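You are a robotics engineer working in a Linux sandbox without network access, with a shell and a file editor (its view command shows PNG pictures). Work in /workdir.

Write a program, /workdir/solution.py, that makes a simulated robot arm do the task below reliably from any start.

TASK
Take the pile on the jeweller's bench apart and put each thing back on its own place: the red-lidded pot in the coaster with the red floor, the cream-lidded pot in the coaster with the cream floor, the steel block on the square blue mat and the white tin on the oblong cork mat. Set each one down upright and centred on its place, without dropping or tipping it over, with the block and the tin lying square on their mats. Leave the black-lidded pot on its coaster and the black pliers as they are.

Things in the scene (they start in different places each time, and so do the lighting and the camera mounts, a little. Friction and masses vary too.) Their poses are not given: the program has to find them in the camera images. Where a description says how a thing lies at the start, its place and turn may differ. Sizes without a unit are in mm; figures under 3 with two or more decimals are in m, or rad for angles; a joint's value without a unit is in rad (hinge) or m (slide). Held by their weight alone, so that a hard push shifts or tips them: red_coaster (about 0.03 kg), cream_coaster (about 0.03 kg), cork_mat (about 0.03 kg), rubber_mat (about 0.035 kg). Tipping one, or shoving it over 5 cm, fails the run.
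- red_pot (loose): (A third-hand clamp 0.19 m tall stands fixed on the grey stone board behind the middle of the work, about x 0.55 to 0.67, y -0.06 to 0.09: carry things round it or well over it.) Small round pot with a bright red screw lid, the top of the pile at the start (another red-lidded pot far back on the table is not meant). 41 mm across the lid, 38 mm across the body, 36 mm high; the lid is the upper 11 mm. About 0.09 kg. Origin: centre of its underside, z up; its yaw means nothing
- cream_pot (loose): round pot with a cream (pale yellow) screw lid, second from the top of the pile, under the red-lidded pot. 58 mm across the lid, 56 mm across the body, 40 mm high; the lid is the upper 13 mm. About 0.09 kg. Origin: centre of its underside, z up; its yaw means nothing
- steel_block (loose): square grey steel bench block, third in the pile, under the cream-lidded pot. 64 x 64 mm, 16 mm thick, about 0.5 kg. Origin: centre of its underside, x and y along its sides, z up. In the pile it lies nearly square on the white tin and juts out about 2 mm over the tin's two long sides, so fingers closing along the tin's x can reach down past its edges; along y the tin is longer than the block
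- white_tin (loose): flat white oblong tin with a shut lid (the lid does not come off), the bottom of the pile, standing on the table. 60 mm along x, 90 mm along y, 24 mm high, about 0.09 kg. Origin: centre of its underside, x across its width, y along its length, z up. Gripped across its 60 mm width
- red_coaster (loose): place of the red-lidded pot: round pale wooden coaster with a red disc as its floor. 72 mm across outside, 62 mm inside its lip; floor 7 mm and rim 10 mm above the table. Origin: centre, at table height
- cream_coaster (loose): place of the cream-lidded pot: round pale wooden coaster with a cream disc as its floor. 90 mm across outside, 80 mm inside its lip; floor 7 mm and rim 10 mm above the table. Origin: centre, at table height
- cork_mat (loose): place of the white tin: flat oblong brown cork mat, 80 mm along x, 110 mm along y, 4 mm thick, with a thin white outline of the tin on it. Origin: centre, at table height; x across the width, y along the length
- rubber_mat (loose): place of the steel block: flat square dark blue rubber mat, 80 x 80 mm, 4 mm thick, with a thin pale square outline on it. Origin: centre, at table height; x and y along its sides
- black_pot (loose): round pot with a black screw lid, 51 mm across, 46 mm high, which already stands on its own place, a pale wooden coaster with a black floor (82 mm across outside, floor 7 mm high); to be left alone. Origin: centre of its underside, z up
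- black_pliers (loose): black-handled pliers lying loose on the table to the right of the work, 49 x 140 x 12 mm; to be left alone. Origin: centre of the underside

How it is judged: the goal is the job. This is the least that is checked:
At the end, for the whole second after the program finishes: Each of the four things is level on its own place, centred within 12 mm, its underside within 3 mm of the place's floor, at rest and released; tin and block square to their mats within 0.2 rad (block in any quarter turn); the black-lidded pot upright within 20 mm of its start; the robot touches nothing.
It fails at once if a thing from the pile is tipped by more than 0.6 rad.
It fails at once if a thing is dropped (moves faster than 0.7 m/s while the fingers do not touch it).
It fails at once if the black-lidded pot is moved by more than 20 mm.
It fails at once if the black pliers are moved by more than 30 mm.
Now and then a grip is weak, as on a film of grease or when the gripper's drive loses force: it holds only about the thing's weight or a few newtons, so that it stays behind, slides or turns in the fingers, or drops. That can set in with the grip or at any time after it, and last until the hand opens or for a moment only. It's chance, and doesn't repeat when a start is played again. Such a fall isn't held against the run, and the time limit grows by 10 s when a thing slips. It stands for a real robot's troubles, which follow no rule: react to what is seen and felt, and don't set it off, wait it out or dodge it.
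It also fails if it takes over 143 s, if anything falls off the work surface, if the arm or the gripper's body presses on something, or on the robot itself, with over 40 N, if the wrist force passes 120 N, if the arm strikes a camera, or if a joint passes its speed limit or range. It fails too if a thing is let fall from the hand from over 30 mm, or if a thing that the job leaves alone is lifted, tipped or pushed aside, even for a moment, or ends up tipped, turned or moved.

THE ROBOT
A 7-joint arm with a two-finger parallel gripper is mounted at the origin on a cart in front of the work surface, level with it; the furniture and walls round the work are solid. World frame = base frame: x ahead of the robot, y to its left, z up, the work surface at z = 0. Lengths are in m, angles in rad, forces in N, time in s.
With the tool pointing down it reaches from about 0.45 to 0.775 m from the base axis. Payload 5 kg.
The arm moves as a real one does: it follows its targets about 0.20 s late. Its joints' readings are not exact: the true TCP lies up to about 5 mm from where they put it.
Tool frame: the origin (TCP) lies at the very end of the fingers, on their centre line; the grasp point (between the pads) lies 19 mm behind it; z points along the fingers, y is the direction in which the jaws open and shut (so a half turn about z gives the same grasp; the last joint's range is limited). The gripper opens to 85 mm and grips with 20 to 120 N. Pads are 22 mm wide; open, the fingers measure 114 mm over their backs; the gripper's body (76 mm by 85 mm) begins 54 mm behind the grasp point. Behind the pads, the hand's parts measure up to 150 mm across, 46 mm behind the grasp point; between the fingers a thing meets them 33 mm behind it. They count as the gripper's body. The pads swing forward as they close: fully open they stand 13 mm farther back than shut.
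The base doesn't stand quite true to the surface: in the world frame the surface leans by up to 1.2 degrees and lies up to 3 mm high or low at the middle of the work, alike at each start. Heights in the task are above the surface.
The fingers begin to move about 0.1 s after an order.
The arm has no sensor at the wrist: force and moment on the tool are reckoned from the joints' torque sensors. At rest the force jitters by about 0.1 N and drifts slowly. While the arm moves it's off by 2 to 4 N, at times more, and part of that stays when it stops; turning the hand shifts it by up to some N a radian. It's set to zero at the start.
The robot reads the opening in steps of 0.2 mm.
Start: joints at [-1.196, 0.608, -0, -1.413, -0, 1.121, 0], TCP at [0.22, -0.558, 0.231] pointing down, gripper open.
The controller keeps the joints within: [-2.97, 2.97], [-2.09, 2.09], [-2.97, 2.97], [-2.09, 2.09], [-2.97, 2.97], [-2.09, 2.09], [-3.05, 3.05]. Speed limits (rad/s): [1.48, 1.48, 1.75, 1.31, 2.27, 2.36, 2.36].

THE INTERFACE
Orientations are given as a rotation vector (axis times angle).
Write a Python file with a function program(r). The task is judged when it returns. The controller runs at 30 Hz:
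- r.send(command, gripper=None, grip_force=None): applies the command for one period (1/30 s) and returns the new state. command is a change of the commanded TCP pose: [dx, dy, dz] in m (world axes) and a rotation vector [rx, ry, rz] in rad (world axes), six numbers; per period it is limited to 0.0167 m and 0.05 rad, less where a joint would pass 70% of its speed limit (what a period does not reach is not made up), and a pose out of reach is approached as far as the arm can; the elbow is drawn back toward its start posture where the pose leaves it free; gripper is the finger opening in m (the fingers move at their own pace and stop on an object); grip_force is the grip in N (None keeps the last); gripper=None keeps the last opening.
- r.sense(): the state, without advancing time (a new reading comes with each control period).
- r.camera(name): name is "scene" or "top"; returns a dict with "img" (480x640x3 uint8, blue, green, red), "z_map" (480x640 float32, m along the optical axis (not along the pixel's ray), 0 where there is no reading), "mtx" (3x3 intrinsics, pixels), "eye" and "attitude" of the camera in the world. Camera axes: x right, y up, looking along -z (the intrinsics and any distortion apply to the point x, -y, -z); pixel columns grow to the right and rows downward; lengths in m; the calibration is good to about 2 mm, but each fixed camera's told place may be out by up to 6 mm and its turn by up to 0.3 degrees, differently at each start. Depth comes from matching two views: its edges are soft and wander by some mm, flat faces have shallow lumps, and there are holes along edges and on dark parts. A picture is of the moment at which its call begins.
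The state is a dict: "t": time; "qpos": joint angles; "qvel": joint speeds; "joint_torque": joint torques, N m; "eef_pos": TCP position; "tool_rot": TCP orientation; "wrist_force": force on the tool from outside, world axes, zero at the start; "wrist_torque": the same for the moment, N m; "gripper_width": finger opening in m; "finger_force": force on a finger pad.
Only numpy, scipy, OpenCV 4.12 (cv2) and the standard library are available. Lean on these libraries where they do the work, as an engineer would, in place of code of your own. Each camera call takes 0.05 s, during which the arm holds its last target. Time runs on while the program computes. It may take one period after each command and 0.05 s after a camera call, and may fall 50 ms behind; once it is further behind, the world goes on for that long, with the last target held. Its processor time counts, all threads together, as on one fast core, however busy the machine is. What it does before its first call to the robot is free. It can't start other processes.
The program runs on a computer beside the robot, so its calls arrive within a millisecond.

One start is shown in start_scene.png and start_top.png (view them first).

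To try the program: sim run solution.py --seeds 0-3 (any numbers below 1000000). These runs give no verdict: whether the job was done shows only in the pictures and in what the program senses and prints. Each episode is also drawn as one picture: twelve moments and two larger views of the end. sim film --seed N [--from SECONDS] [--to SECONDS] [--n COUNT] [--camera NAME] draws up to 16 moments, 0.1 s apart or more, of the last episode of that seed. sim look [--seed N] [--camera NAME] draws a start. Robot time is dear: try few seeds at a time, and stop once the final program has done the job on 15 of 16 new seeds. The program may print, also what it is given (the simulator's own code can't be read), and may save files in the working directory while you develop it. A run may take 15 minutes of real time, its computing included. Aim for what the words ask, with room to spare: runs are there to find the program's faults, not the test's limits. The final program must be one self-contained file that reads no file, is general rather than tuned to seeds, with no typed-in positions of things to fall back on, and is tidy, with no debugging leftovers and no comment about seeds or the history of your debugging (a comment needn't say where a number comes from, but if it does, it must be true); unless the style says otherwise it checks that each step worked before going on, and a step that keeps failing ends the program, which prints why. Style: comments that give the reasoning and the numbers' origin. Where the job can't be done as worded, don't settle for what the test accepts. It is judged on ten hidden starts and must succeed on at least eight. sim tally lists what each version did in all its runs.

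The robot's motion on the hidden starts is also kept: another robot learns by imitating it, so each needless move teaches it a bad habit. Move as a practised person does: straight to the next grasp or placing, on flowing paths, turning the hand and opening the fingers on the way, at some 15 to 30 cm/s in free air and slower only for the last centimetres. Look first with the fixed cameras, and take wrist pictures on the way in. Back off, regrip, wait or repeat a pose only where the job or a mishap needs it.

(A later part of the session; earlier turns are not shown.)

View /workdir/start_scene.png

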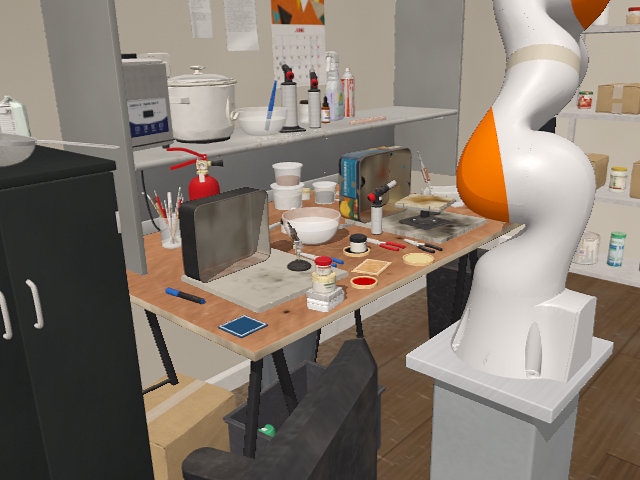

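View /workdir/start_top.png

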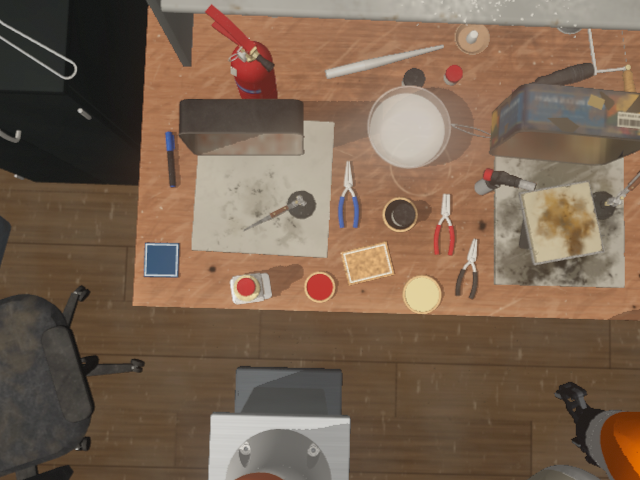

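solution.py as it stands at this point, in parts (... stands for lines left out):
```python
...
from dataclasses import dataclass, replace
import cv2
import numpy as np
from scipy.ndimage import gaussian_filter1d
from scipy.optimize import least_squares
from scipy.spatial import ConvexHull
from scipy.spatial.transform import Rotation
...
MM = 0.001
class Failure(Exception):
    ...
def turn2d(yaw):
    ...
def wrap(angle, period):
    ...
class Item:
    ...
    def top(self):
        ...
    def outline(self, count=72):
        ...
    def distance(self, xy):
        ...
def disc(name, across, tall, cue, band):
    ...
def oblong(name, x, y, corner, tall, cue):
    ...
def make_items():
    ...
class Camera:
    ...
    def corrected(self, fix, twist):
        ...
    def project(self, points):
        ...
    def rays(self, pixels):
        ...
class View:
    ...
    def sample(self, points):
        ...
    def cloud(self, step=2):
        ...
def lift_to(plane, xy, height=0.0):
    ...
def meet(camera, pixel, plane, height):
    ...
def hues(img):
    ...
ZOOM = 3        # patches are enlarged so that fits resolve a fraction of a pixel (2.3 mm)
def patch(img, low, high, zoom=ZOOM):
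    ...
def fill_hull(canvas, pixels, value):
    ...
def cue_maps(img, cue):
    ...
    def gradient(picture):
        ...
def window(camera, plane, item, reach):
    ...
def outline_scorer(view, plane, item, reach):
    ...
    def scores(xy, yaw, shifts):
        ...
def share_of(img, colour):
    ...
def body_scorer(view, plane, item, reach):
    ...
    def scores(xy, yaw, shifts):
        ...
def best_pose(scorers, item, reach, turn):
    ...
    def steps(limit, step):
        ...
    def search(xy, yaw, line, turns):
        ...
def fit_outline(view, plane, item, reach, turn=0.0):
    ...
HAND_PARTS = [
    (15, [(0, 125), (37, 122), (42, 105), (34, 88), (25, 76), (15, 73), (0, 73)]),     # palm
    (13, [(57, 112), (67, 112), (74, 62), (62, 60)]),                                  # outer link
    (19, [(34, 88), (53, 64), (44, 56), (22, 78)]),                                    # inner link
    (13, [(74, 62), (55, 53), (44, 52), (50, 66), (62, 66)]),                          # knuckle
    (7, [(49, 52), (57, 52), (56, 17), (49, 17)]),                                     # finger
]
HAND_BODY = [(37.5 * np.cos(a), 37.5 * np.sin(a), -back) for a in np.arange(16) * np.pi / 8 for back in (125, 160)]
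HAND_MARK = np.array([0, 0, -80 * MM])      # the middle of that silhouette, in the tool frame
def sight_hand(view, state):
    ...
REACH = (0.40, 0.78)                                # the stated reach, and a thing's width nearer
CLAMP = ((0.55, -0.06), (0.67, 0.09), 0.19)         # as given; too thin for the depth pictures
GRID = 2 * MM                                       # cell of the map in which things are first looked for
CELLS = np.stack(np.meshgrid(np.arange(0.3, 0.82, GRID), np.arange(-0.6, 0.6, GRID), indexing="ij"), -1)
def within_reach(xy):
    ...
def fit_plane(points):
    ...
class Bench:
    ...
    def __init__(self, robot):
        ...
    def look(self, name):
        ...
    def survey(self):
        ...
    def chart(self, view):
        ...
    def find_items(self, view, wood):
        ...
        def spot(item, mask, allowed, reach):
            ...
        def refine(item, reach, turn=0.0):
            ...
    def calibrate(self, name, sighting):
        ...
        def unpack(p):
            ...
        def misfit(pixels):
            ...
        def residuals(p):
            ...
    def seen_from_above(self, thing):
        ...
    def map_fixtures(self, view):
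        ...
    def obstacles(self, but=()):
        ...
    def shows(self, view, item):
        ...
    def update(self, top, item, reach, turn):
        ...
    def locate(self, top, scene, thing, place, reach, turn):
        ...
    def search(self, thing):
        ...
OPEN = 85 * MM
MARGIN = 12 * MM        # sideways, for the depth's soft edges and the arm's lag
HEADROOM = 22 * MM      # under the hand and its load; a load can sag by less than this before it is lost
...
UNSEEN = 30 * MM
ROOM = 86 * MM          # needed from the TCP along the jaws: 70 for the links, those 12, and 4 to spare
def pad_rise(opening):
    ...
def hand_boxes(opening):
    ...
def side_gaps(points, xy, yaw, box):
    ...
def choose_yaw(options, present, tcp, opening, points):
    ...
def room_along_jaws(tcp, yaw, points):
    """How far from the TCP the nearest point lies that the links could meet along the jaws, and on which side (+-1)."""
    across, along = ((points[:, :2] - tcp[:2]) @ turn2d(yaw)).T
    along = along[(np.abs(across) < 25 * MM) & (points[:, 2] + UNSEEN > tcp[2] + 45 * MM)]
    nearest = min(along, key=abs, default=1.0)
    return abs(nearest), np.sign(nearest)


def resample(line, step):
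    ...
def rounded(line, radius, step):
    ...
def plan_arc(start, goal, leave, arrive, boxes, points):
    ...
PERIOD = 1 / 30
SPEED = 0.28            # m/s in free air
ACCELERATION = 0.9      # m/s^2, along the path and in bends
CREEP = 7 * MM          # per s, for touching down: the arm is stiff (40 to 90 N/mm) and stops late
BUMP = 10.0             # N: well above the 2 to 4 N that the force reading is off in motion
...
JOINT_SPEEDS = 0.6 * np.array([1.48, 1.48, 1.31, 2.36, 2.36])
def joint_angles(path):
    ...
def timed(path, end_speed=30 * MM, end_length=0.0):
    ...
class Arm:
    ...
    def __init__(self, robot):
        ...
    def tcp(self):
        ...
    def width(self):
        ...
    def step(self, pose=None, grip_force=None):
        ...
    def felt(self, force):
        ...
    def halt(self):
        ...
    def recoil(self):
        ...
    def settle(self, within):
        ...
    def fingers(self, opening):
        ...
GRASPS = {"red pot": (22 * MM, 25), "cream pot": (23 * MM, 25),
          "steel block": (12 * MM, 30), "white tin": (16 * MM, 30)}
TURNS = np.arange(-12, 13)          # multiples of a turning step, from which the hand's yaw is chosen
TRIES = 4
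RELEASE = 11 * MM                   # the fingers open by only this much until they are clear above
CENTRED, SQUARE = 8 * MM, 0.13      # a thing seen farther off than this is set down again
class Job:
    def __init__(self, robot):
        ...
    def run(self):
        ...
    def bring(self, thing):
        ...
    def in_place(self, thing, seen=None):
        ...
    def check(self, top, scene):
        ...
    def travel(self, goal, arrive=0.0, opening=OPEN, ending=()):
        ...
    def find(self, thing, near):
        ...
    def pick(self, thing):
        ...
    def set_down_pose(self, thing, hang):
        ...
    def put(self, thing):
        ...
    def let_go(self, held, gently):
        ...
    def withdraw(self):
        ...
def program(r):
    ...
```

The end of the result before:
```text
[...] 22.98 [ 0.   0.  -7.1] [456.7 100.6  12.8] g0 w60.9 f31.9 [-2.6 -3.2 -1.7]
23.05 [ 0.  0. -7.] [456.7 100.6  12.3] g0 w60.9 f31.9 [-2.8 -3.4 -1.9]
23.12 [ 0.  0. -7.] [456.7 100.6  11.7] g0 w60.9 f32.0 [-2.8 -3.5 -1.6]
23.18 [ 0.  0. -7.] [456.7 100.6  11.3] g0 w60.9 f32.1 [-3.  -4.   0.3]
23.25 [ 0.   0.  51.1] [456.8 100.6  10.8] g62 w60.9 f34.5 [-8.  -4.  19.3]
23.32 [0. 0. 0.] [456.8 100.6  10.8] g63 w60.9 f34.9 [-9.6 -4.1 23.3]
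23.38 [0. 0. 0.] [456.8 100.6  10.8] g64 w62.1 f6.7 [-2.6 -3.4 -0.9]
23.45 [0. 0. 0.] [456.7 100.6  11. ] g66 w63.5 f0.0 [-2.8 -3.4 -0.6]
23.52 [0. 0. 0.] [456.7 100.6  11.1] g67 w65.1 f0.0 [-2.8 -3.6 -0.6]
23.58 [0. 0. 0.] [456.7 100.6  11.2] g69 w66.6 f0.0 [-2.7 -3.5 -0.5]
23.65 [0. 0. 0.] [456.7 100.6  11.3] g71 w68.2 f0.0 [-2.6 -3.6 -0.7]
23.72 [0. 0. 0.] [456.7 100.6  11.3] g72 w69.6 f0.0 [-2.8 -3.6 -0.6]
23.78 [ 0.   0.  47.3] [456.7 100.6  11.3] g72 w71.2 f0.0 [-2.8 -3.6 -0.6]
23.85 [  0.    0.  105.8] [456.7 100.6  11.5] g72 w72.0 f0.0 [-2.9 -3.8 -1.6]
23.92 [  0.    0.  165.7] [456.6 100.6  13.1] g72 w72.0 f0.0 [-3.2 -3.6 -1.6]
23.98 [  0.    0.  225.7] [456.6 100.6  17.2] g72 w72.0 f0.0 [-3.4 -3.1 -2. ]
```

```bash
cd /workdir && python3 - <<'E'
s=open('p2.py').read()
a="""    along = along[(np.abs(across) < 25 * MM) & (points[:, 2] + UNSEEN > tcp[2] + 45 * MM)]
"""
assert a in s
s=s.replace(a,"""    # The links begin about 50 mm up, so even with the allowance they pass over the block on its mat.
    along = along[(np.abs(across) < 25 * MM) & (points[:, 2] + UNSEEN > tcp[2] + 50 * MM)]
""")
open('p2.py','w').write(s)
E
cat p1.py p2.py tail.py > dev.py; cat p1.py p2.py | grep -v '^ *LOG(' > solution.py; python3 -m pyflakes solution.py; awk 'length>120' solution.py; sim run solution.py --seeds 3000-3007 > oa.txt & sim run solution.py --seeds 3008-3015 > ob.txt &  sim run solution.py --seeds 1017 > oc.txt; wait; cat oa.txt ob.txt oc.txt
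```

```text
seed 3000: ran (25.35 s, 0.42 s of it while the program computed)
  peaks (forces smoothed over 0.04 s; joint_speed as a share of its limit): {'wrist_N': 24.63, 'joint_speed': 0.59}
  printed:
    red pot: seen 1.9 mm and 0.00 rad off its place
    cream pot: seen 0.7 mm and 0.00 rad off its place
    steel block: seen 3.0 mm and 0.00 rad off its place
    white tin: seen 0.0 mm and 0.00 rad off its place
    Done: all four things were seen standing on their places.
seed 3001: ran (25.32 s, 0.48 s of it while the program computed)
  peaks (forces smoothed over 0.04 s; joint_speed as a share of its limit): {'wrist_N': 26.77, 'joint_speed': 0.51}
  printed:
    red pot: seen 0.0 mm and 0.00 rad off its place
    cream pot: seen 3.2 mm and 0.00 rad off its place
    steel block: seen 0.0 mm and 0.01 rad off its place
    white tin: seen 2.4 mm and 0.03 rad off its place
    Done: all four things were seen standing on their places.
seed 3002: ran (31.78 s, 0.53 s of it while the program computed)
  peaks (forces smoothed over 0.04 s; joint_speed as a share of its limit): {'wrist_N': 26.12, 'joint_speed': 0.6}
  printed:
    4.8 s, red pot: it slipped out of the fingers; looking for it
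    red pot: seen 310.3 mm and 0.00 rad off its place
    red pot: seen 2.3 mm and 0.00 rad off its place
    cream pot: seen 2.2 mm and 0.00 rad off its place
    steel block: seen 1.5 mm and 0.07 rad off its place
    white tin: seen 1.5 mm and 0.03 rad off its place
    Done: all four things were seen standing on their places.
seed 3003: ran (24.47 s, 0.44 s of it while the program computed)
  peaks (forces smoothed over 0.04 s; joint_speed as a share of its limit): {'wrist_N': 28.28, 'joint_speed': 0.6}
  printed:
    red pot: seen 1.7 mm and 0.00 rad off its place
    cream pot: seen 0.8 mm and 0.00 rad off its place
    steel block: seen 0.0 mm and 0.00 rad off its place
    white tin: seen 0.0 mm and 0.00 rad off its place
    Done: all four things were seen standing on their places.
seed 3004: ran (33.38 s, 1.33 s of it while the program computed)
  peaks (forces smoothed over 0.04 s; joint_speed as a share of its limit): {'wrist_N': 21.47, 'joint_speed': 0.59}
  printed:
    red pot: seen 2.1 mm and 0.00 rad off its place
    cream pot: seen 3.4 mm and 0.00 rad off its place
    steel block: seen 1.5 mm and 0.00 rad off its place
    21.7 s, white tin: it slipped out of the fingers; looking for it
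    white tin: seen 153.7 mm and 1.21 rad off its place
    29.6 s, white tin: it met its place 9 mm early, so it has shifted in the fingers; looking for it
    white tin: seen 1.7 mm and 0.02 rad off its place
    red pot: seen 2.3 mm and 0.00 rad off its place
    cream pot: seen 3.4 mm and 0.00 rad off its place
    steel block: seen 1.5 mm and 0.00 rad off its place
    Done: all four things were seen standing on their places.
seed 3005: ran (24.49 s, 0.33 s of it while the program computed)
  peaks (forces smoothed over 0.04 s; joint_speed as a share of its limit): {'wrist_N': 26.62, 'joint_speed': 0.6}
  printed:
    red pot: seen 2.3 mm and 0.00 rad off its place
    cream pot: seen 2.1 mm and 0.00 rad off its place
    steel block: seen 2.5 mm and 0.00 rad off its place
    white tin: seen 3.8 mm and 0.00 rad off its place
    Done: all four things were seen standing on their places.
seed 3006: ran (27.21 s, 0.34 s of it while the program computed)
  peaks (forces smoothed over 0.04 s; joint_speed as a share of its limit): {'wrist_N': 27.88, 'joint_speed': 0.6}
  printed:
    red pot: seen 2.1 mm and 0.00 rad off its place
    cream pot: seen 0.8 mm and 0.00 rad off its place
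    steel block: seen 1.5 mm and 0.01 rad off its place
    white tin: seen 0.0 mm and 0.01 rad off its place
    Done: all four things were seen standing on their places.
seed 3007: ran (31.34 s, 0.28 s of it while the program computed)
  peaks (forces smoothed over 0.04 s; joint_speed as a share of its limit): {'wrist_N': 23.24, 'joint_speed': 0.6}
  printed:
    red pot: seen 0.0 mm and 0.00 rad off its place
    cream pot: seen 0.0 mm and 0.00 rad off its place
    steel block: seen 3.2 mm and 0.01 rad off its place
    white tin: seen 0.0 mm and 0.04 rad off its place
    Done: all four things were seen standing on their places.
seed 3000 drawn, picture: /workdir/pics/film_210_3000.png
seed 3001 drawn, picture: /workdir/pics/film_210_3001.png
seed 3002 drawn, picture: /workdir/pics/film_210_3002.png
seed 3003 drawn, picture: /workdir/pics/film_210_3003.png
seed 3004 drawn, picture: /workdir/pics/film_210_3004.png
seed 3005 drawn, picture: /workdir/pics/film_210_3005.png
seed 3006 drawn, picture: /workdir/pics/film_210_3006.png
seed 3007 drawn, picture: /workdir/pics/film_210_3007.png
8 run
seed 3008: ran (25.54 s, 0.38 s of it while the program computed)
  peaks (forces smoothed over 0.04 s; joint_speed as a share of its limit): {'wrist_N': 25.2, 'joint_speed': 0.52}
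  printed:
    red pot: seen 4.5 mm and 0.00 rad off its place
    cream pot: seen 2.5 mm and 0.00 rad off its place
    steel block: seen 0.4 mm and 0.03 rad off its place
    white tin: seen 6.2 mm and 0.01 rad off its place
    Done: all four things were seen standing on their places.
seed 3009: ran (27.61 s, 0.38 s of it while the program computed)
  peaks (forces smoothed over 0.04 s; joint_speed as a share of its limit): {'wrist_N': 22.94, 'joint_speed': 0.6}
  printed:
    red pot: seen 1.5 mm and 0.00 rad off its place
    cream pot: seen 1.3 mm and 0.00 rad off its place
    steel block: seen 2.1 mm and 0.02 rad off its place
    white tin: seen 2.7 mm and 0.02 rad off its place
    Done: all four things were seen standing on their places.
seed 3010: ran (36.38 s, 0.46 s of it while the program computed)
  peaks (forces smoothed over 0.04 s; joint_speed as a share of its limit): {'wrist_N': 28.56, 'joint_speed': 0.49}
  printed:
    red pot: seen 0.0 mm and 0.00 rad off its place
    12.7 s, cream pot: it slipped out of the fingers; looking for it
    cream pot: seen 332.4 mm and 0.00 rad off its place
    red pot: seen 0.0 mm and 0.00 rad off its place
    cream pot: seen 0.0 mm and 0.00 rad off its place
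    steel block: seen 3.4 mm and 0.00 rad off its place
    white tin: seen 4.4 mm and 0.00 rad off its place
    Done: all four things were seen standing on their places.
seed 3011: ran (23.07 s, 0.17 s of it while the program computed)
  peaks (forces smoothed over 0.04 s; joint_speed as a share of its limit): {'wrist_N': 41.53, 'joint_speed': 0.58}
  printed:
    red pot: seen 2.2 mm and 0.00 rad off its place
    cream pot: seen 0.7 mm and 0.00 rad off its place
    steel block: seen 2.1 mm and 0.00 rad off its place
    white tin: seen 2.1 mm and 0.01 rad off its place
    Done: all four things were seen standing on their places.
seed 3012: ran (33.01 s, 1.16 s of it while the program computed)
  peaks (forces smoothed over 0.04 s; joint_speed as a share of its limit): {'wrist_N': 34.41, 'joint_speed': 0.55}
  printed:
    red pot: seen 2.1 mm and 0.00 rad off its place
    steel block: seen 1.3 mm and 0.01 rad off its place
    22.6 s, white tin: it slipped out of the fingers; looking for it
    white tin: seen 227.0 mm and 0.58 rad off its place
    red pot: seen 2.3 mm and 0.00 rad off its place
    cream pot: seen 1.5 mm and 0.00 rad off its place
    steel block: seen 1.3 mm and 0.01 rad off its place
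    white tin: seen 0.0 mm and 0.03 rad off its place
    Done: all four things were seen standing on their places.
seed 3013: ran (25.89 s, 0.26 s of it while the program computed)
  peaks (forces smoothed over 0.04 s; joint_speed as a share of its limit): {'wrist_N': 32.29, 'joint_speed': 0.5}
  printed:
    red pot: seen 2.5 mm and 0.00 rad off its place
    cream pot: seen 0.0 mm and 0.00 rad off its place
    steel block: seen 1.3 mm and 0.00 rad off its place
    white tin: seen 3.0 mm and 0.01 rad off its place
    Done: all four things were seen standing on their places.
seed 3014: ran (23.17 s, 0.37 s of it while the program computed)
  peaks (forces smoothed over 0.04 s; joint_speed as a share of its limit): {'wrist_N': 30.24, 'joint_speed': 0.42}
  printed:
    red pot: seen 3.4 mm and 0.00 rad off its place
    cream pot: seen 0.0 mm and 0.00 rad off its place
    steel block: seen 0.0 mm and 0.00 rad off its place
    white tin: seen 0.8 mm and 0.01 rad off its place
    Done: all four things were seen standing on their places.
seed 3015: ran (30.71 s, 0.56 s of it while the program computed)
  peaks (forces smoothed over 0.04 s; joint_speed as a share of its limit): {'wrist_N': 23.79, 'joint_speed': 0.6}
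  printed:
    red pot: seen 1.2 mm and 0.00 rad off its place
    cream pot: seen 1.2 mm and 0.00 rad off its place
    15.5 s, steel block: it slipped out of the fingers; looking for it
    steel block: seen 223.6 mm and 0.22 rad off its place
    red pot: seen 1.2 mm and 0.00 rad off its place
    cream pot: seen 1.6 mm and 0.00 rad off its place
    steel block: seen 1.5 mm and 0.00 rad off its place
    white tin: seen 1.5 mm and 0.02 rad off its place
    Done: all four things were seen standing on their places.
seed 3008 drawn, picture: /workdir/pics/film_211_3008.png
seed 3009 drawn, picture: /workdir/pics/film_211_3009.png
seed 3010 drawn, picture: /workdir/pics/film_211_3010.png
seed 3011 drawn, picture: /workdir/pics/film_211_3011.png
seed 3012 drawn, picture: /workdir/pics/film_211_3012.png
seed 3013 drawn, picture: /workdir/pics/film_211_3013.png
seed 3014 drawn, picture: /workdir/pics/film_211_3014.png
seed 3015 drawn, picture: /workdir/pics/film_211_3015.png
8 run
seed 1017: ran (29.26 s, 0.66 s of it while the program computed)
  peaks (forces smoothed over 0.04 s; joint_speed as a share of its limit): {'wrist_N': 28.76, 'joint_speed': 0.6}
  printed:
    red pot: seen 1.2 mm and 0.00 rad off its place
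    cream pot: seen 1.5 mm and 0.00 rad off its place
    steel block: seen 0.0 mm and 0.00 rad off its place
    white tin: seen 2.6 mm and 0.00 rad off its place
    Done: all four things were seen standing on their places.
seed 1017 drawn, picture: /workdir/pics/film_195_1017.png
1 run
```

```bash
cd /workdir && python3 - <<'E'
import cv2,glob,numpy as np
t=[]
for s in range(3000,3016):
    im=cv2.imread(glob.glob(f'pics/film_21*_{s}.png')[0])
    a=cv2.resize(im[825:990,125:490],None,fx=1.35,fy=1.35,interpolation=cv2.INTER_CUBIC)
    b=cv2.resize(im[865:1000,780:1030],(413,a.shape[0]),interpolation=cv2.INTER_CUBIC)
    c=np.hstack([a,b]);cv2.putText(c,str(s),(5,20),0,.7,(0,255,255),2);t.append(c)
for k,n in enumerate('ab'):cv2.imwrite(n+'.png',np.vstack([np.hstack(t[i:i+2]) for i in range(8*k,8*k+8,2)]))
E
sim tally | tail -15; grep -nE 'LOG|seed|open\(|pickle' solution.py; wc -l solution.py
```

View /workdir/a.png

View /workdir/b.png

```text
versions 1-15: 108 runs
version 16, drop207.py: 1 runs, on seeds 207; peak wrist force 104 N, highest fall 22 mm, largest shift of a thing to be left alone 0 mm
version 17, drop206.py: 1 runs, on seeds 206; peak wrist force 30 N, highest fall 27 mm, largest shift of a thing to be left alone 0 mm
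version 18, drop204.py: 1 runs, on seeds 204; peak wrist force 36 N, highest fall 54 mm, largest shift of a thing to be left alone 0 mm
version 19, drop205.py: 1 runs, on seeds 205; peak wrist force 32 N, highest fall 48 mm, largest shift of a thing to be left alone 0 mm
version 20, solution.py: 8 runs, on seeds 1000-1007; peak wrist force 61 N, highest fall 0 mm, largest shift of a thing to be left alone 0 mm
version 21, dev.py: 3 runs, on seeds 1001,1005-1006; peak wrist force 104 N, highest fall 0 mm, largest shift of a thing to be left alone 0 mm
version 22, solution.py: 16 runs, on seeds 1008-1023; peak wrist force 75 N, highest fall 0 mm, largest shift of a thing to be left alone 0 mm
version 23, dev.py: 1 runs, on seeds 1017; peak wrist force 75 N, highest fall 0 mm, largest shift of a thing to be left alone 0 mm
version 24, sur.py: 1 runs, on seeds 1017; peak wrist force 0 N, highest fall 0 mm, largest shift of a thing to be left alone 0 mm
version 25, sur.py: 48 runs, on seeds 2000-2047; peak wrist force 0 N, highest fall 0 mm, largest shift of a thing to be left alone 0 mm
version 26, dev.py: 5 runs, on seeds 1017,2006,2016,2018,2030; peak wrist force 45 N, highest fall 0 mm, largest shift of a thing to be left alone 0 mm
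version 27, solution.py as it stands: 17 runs, on seeds 1017,3000-3015; peak wrist force 42 N, highest fall 0 mm, largest shift of a thing to be left alone 0 mm
1098 solution.py
```

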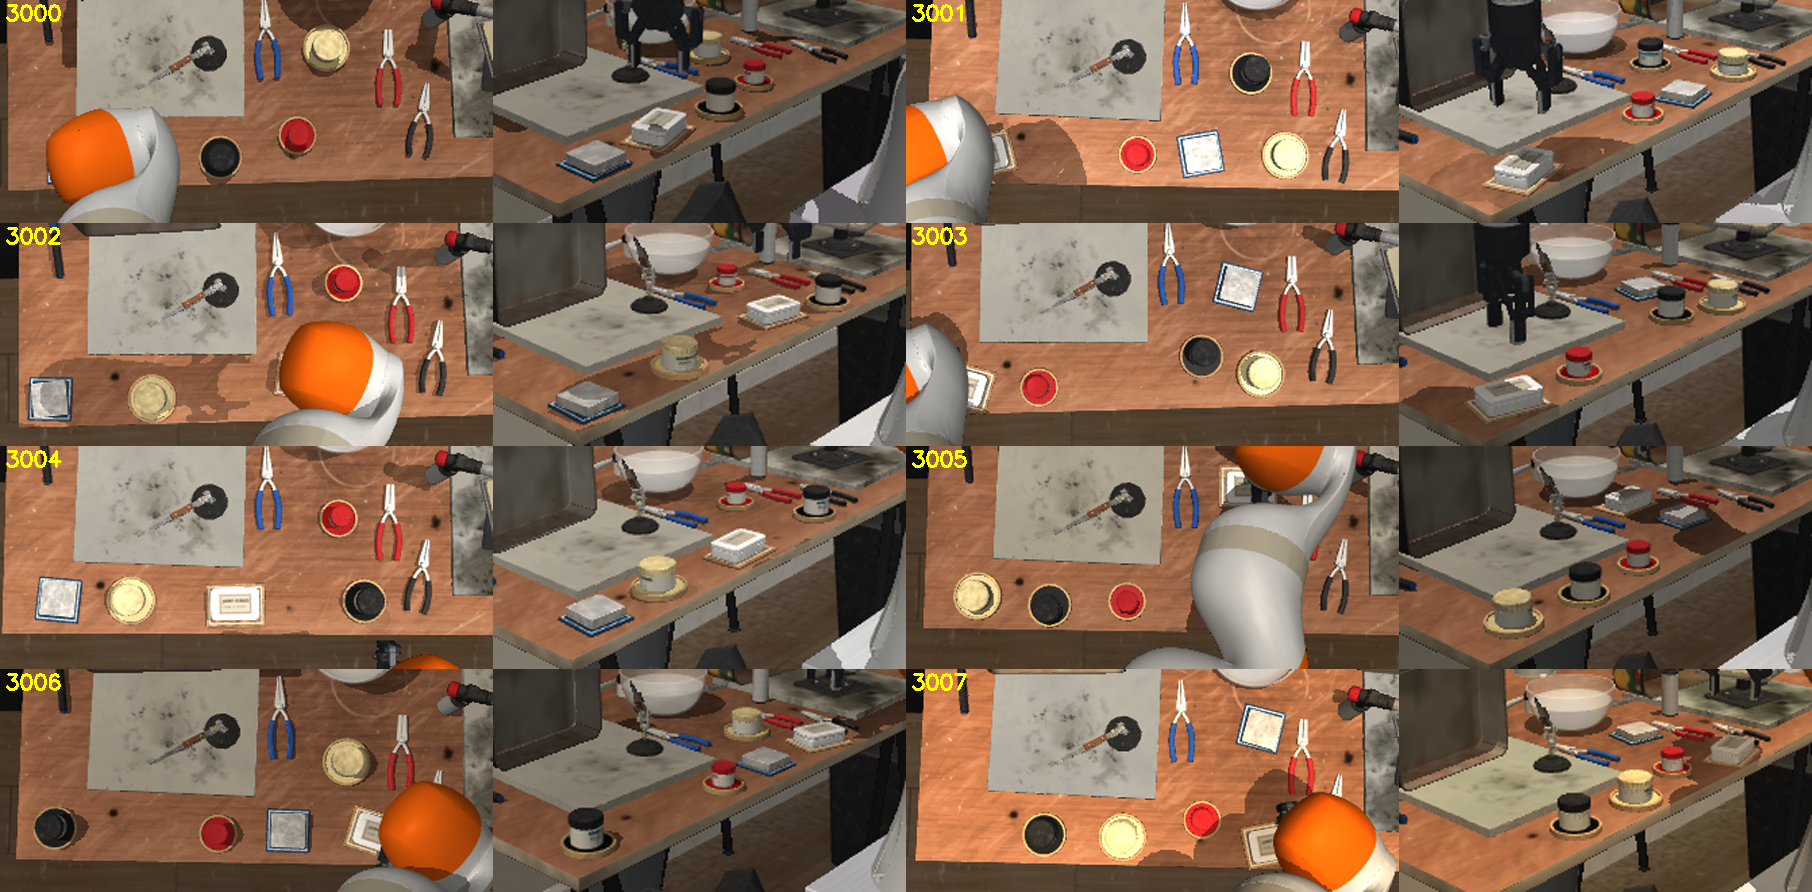

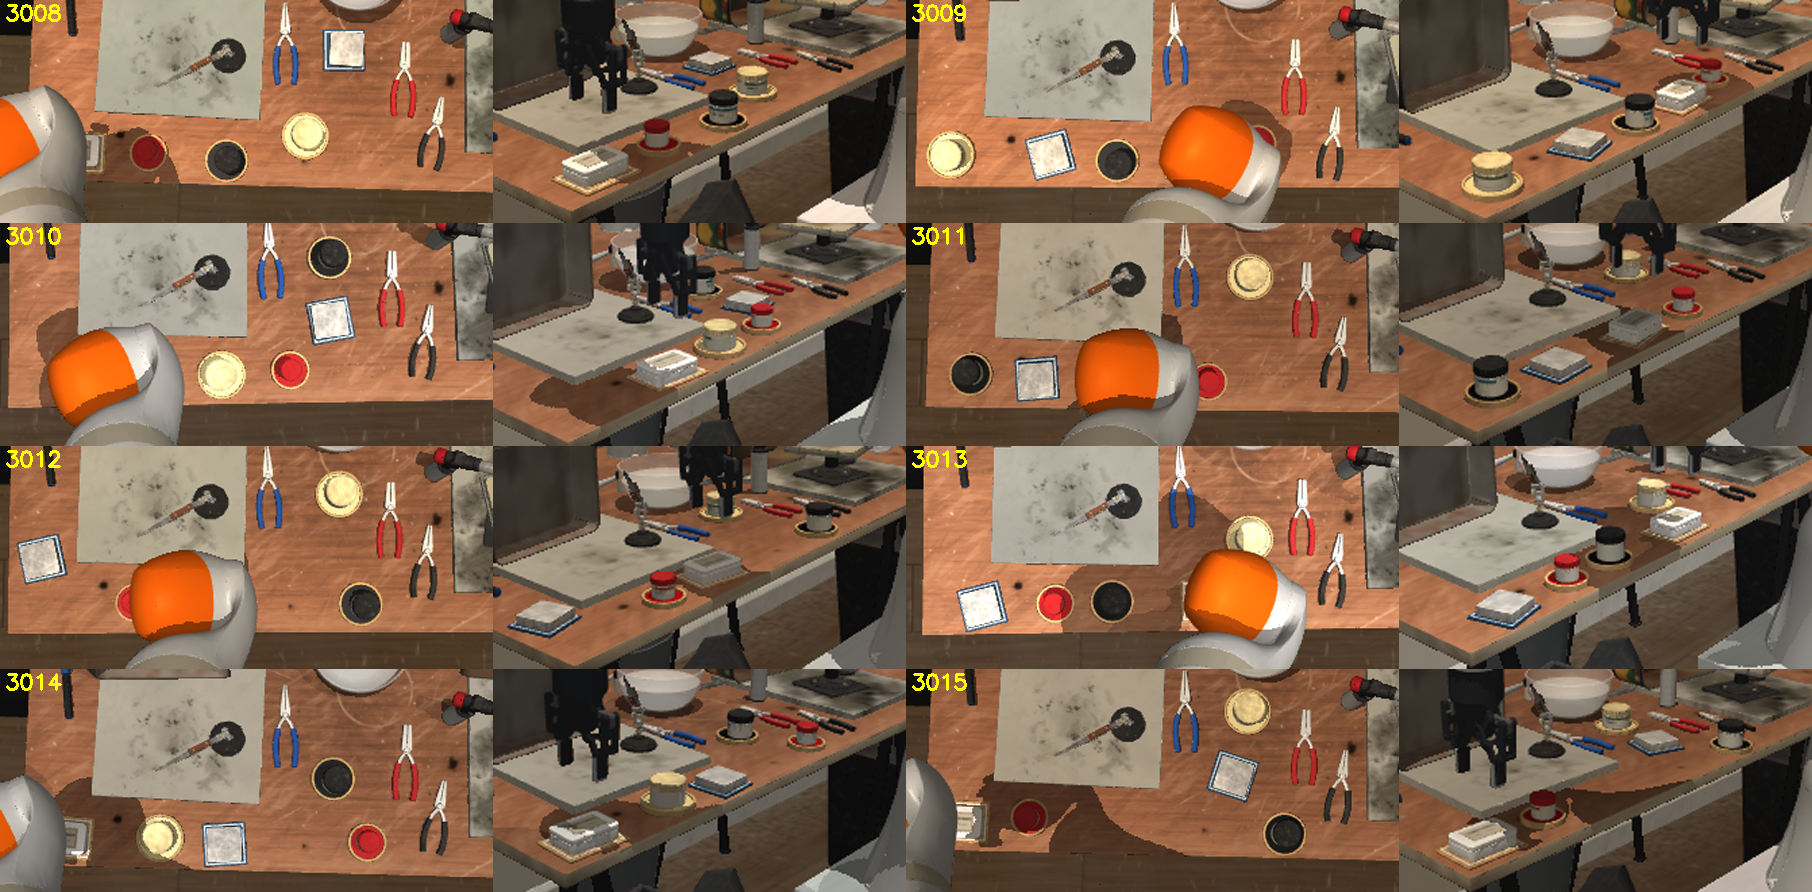

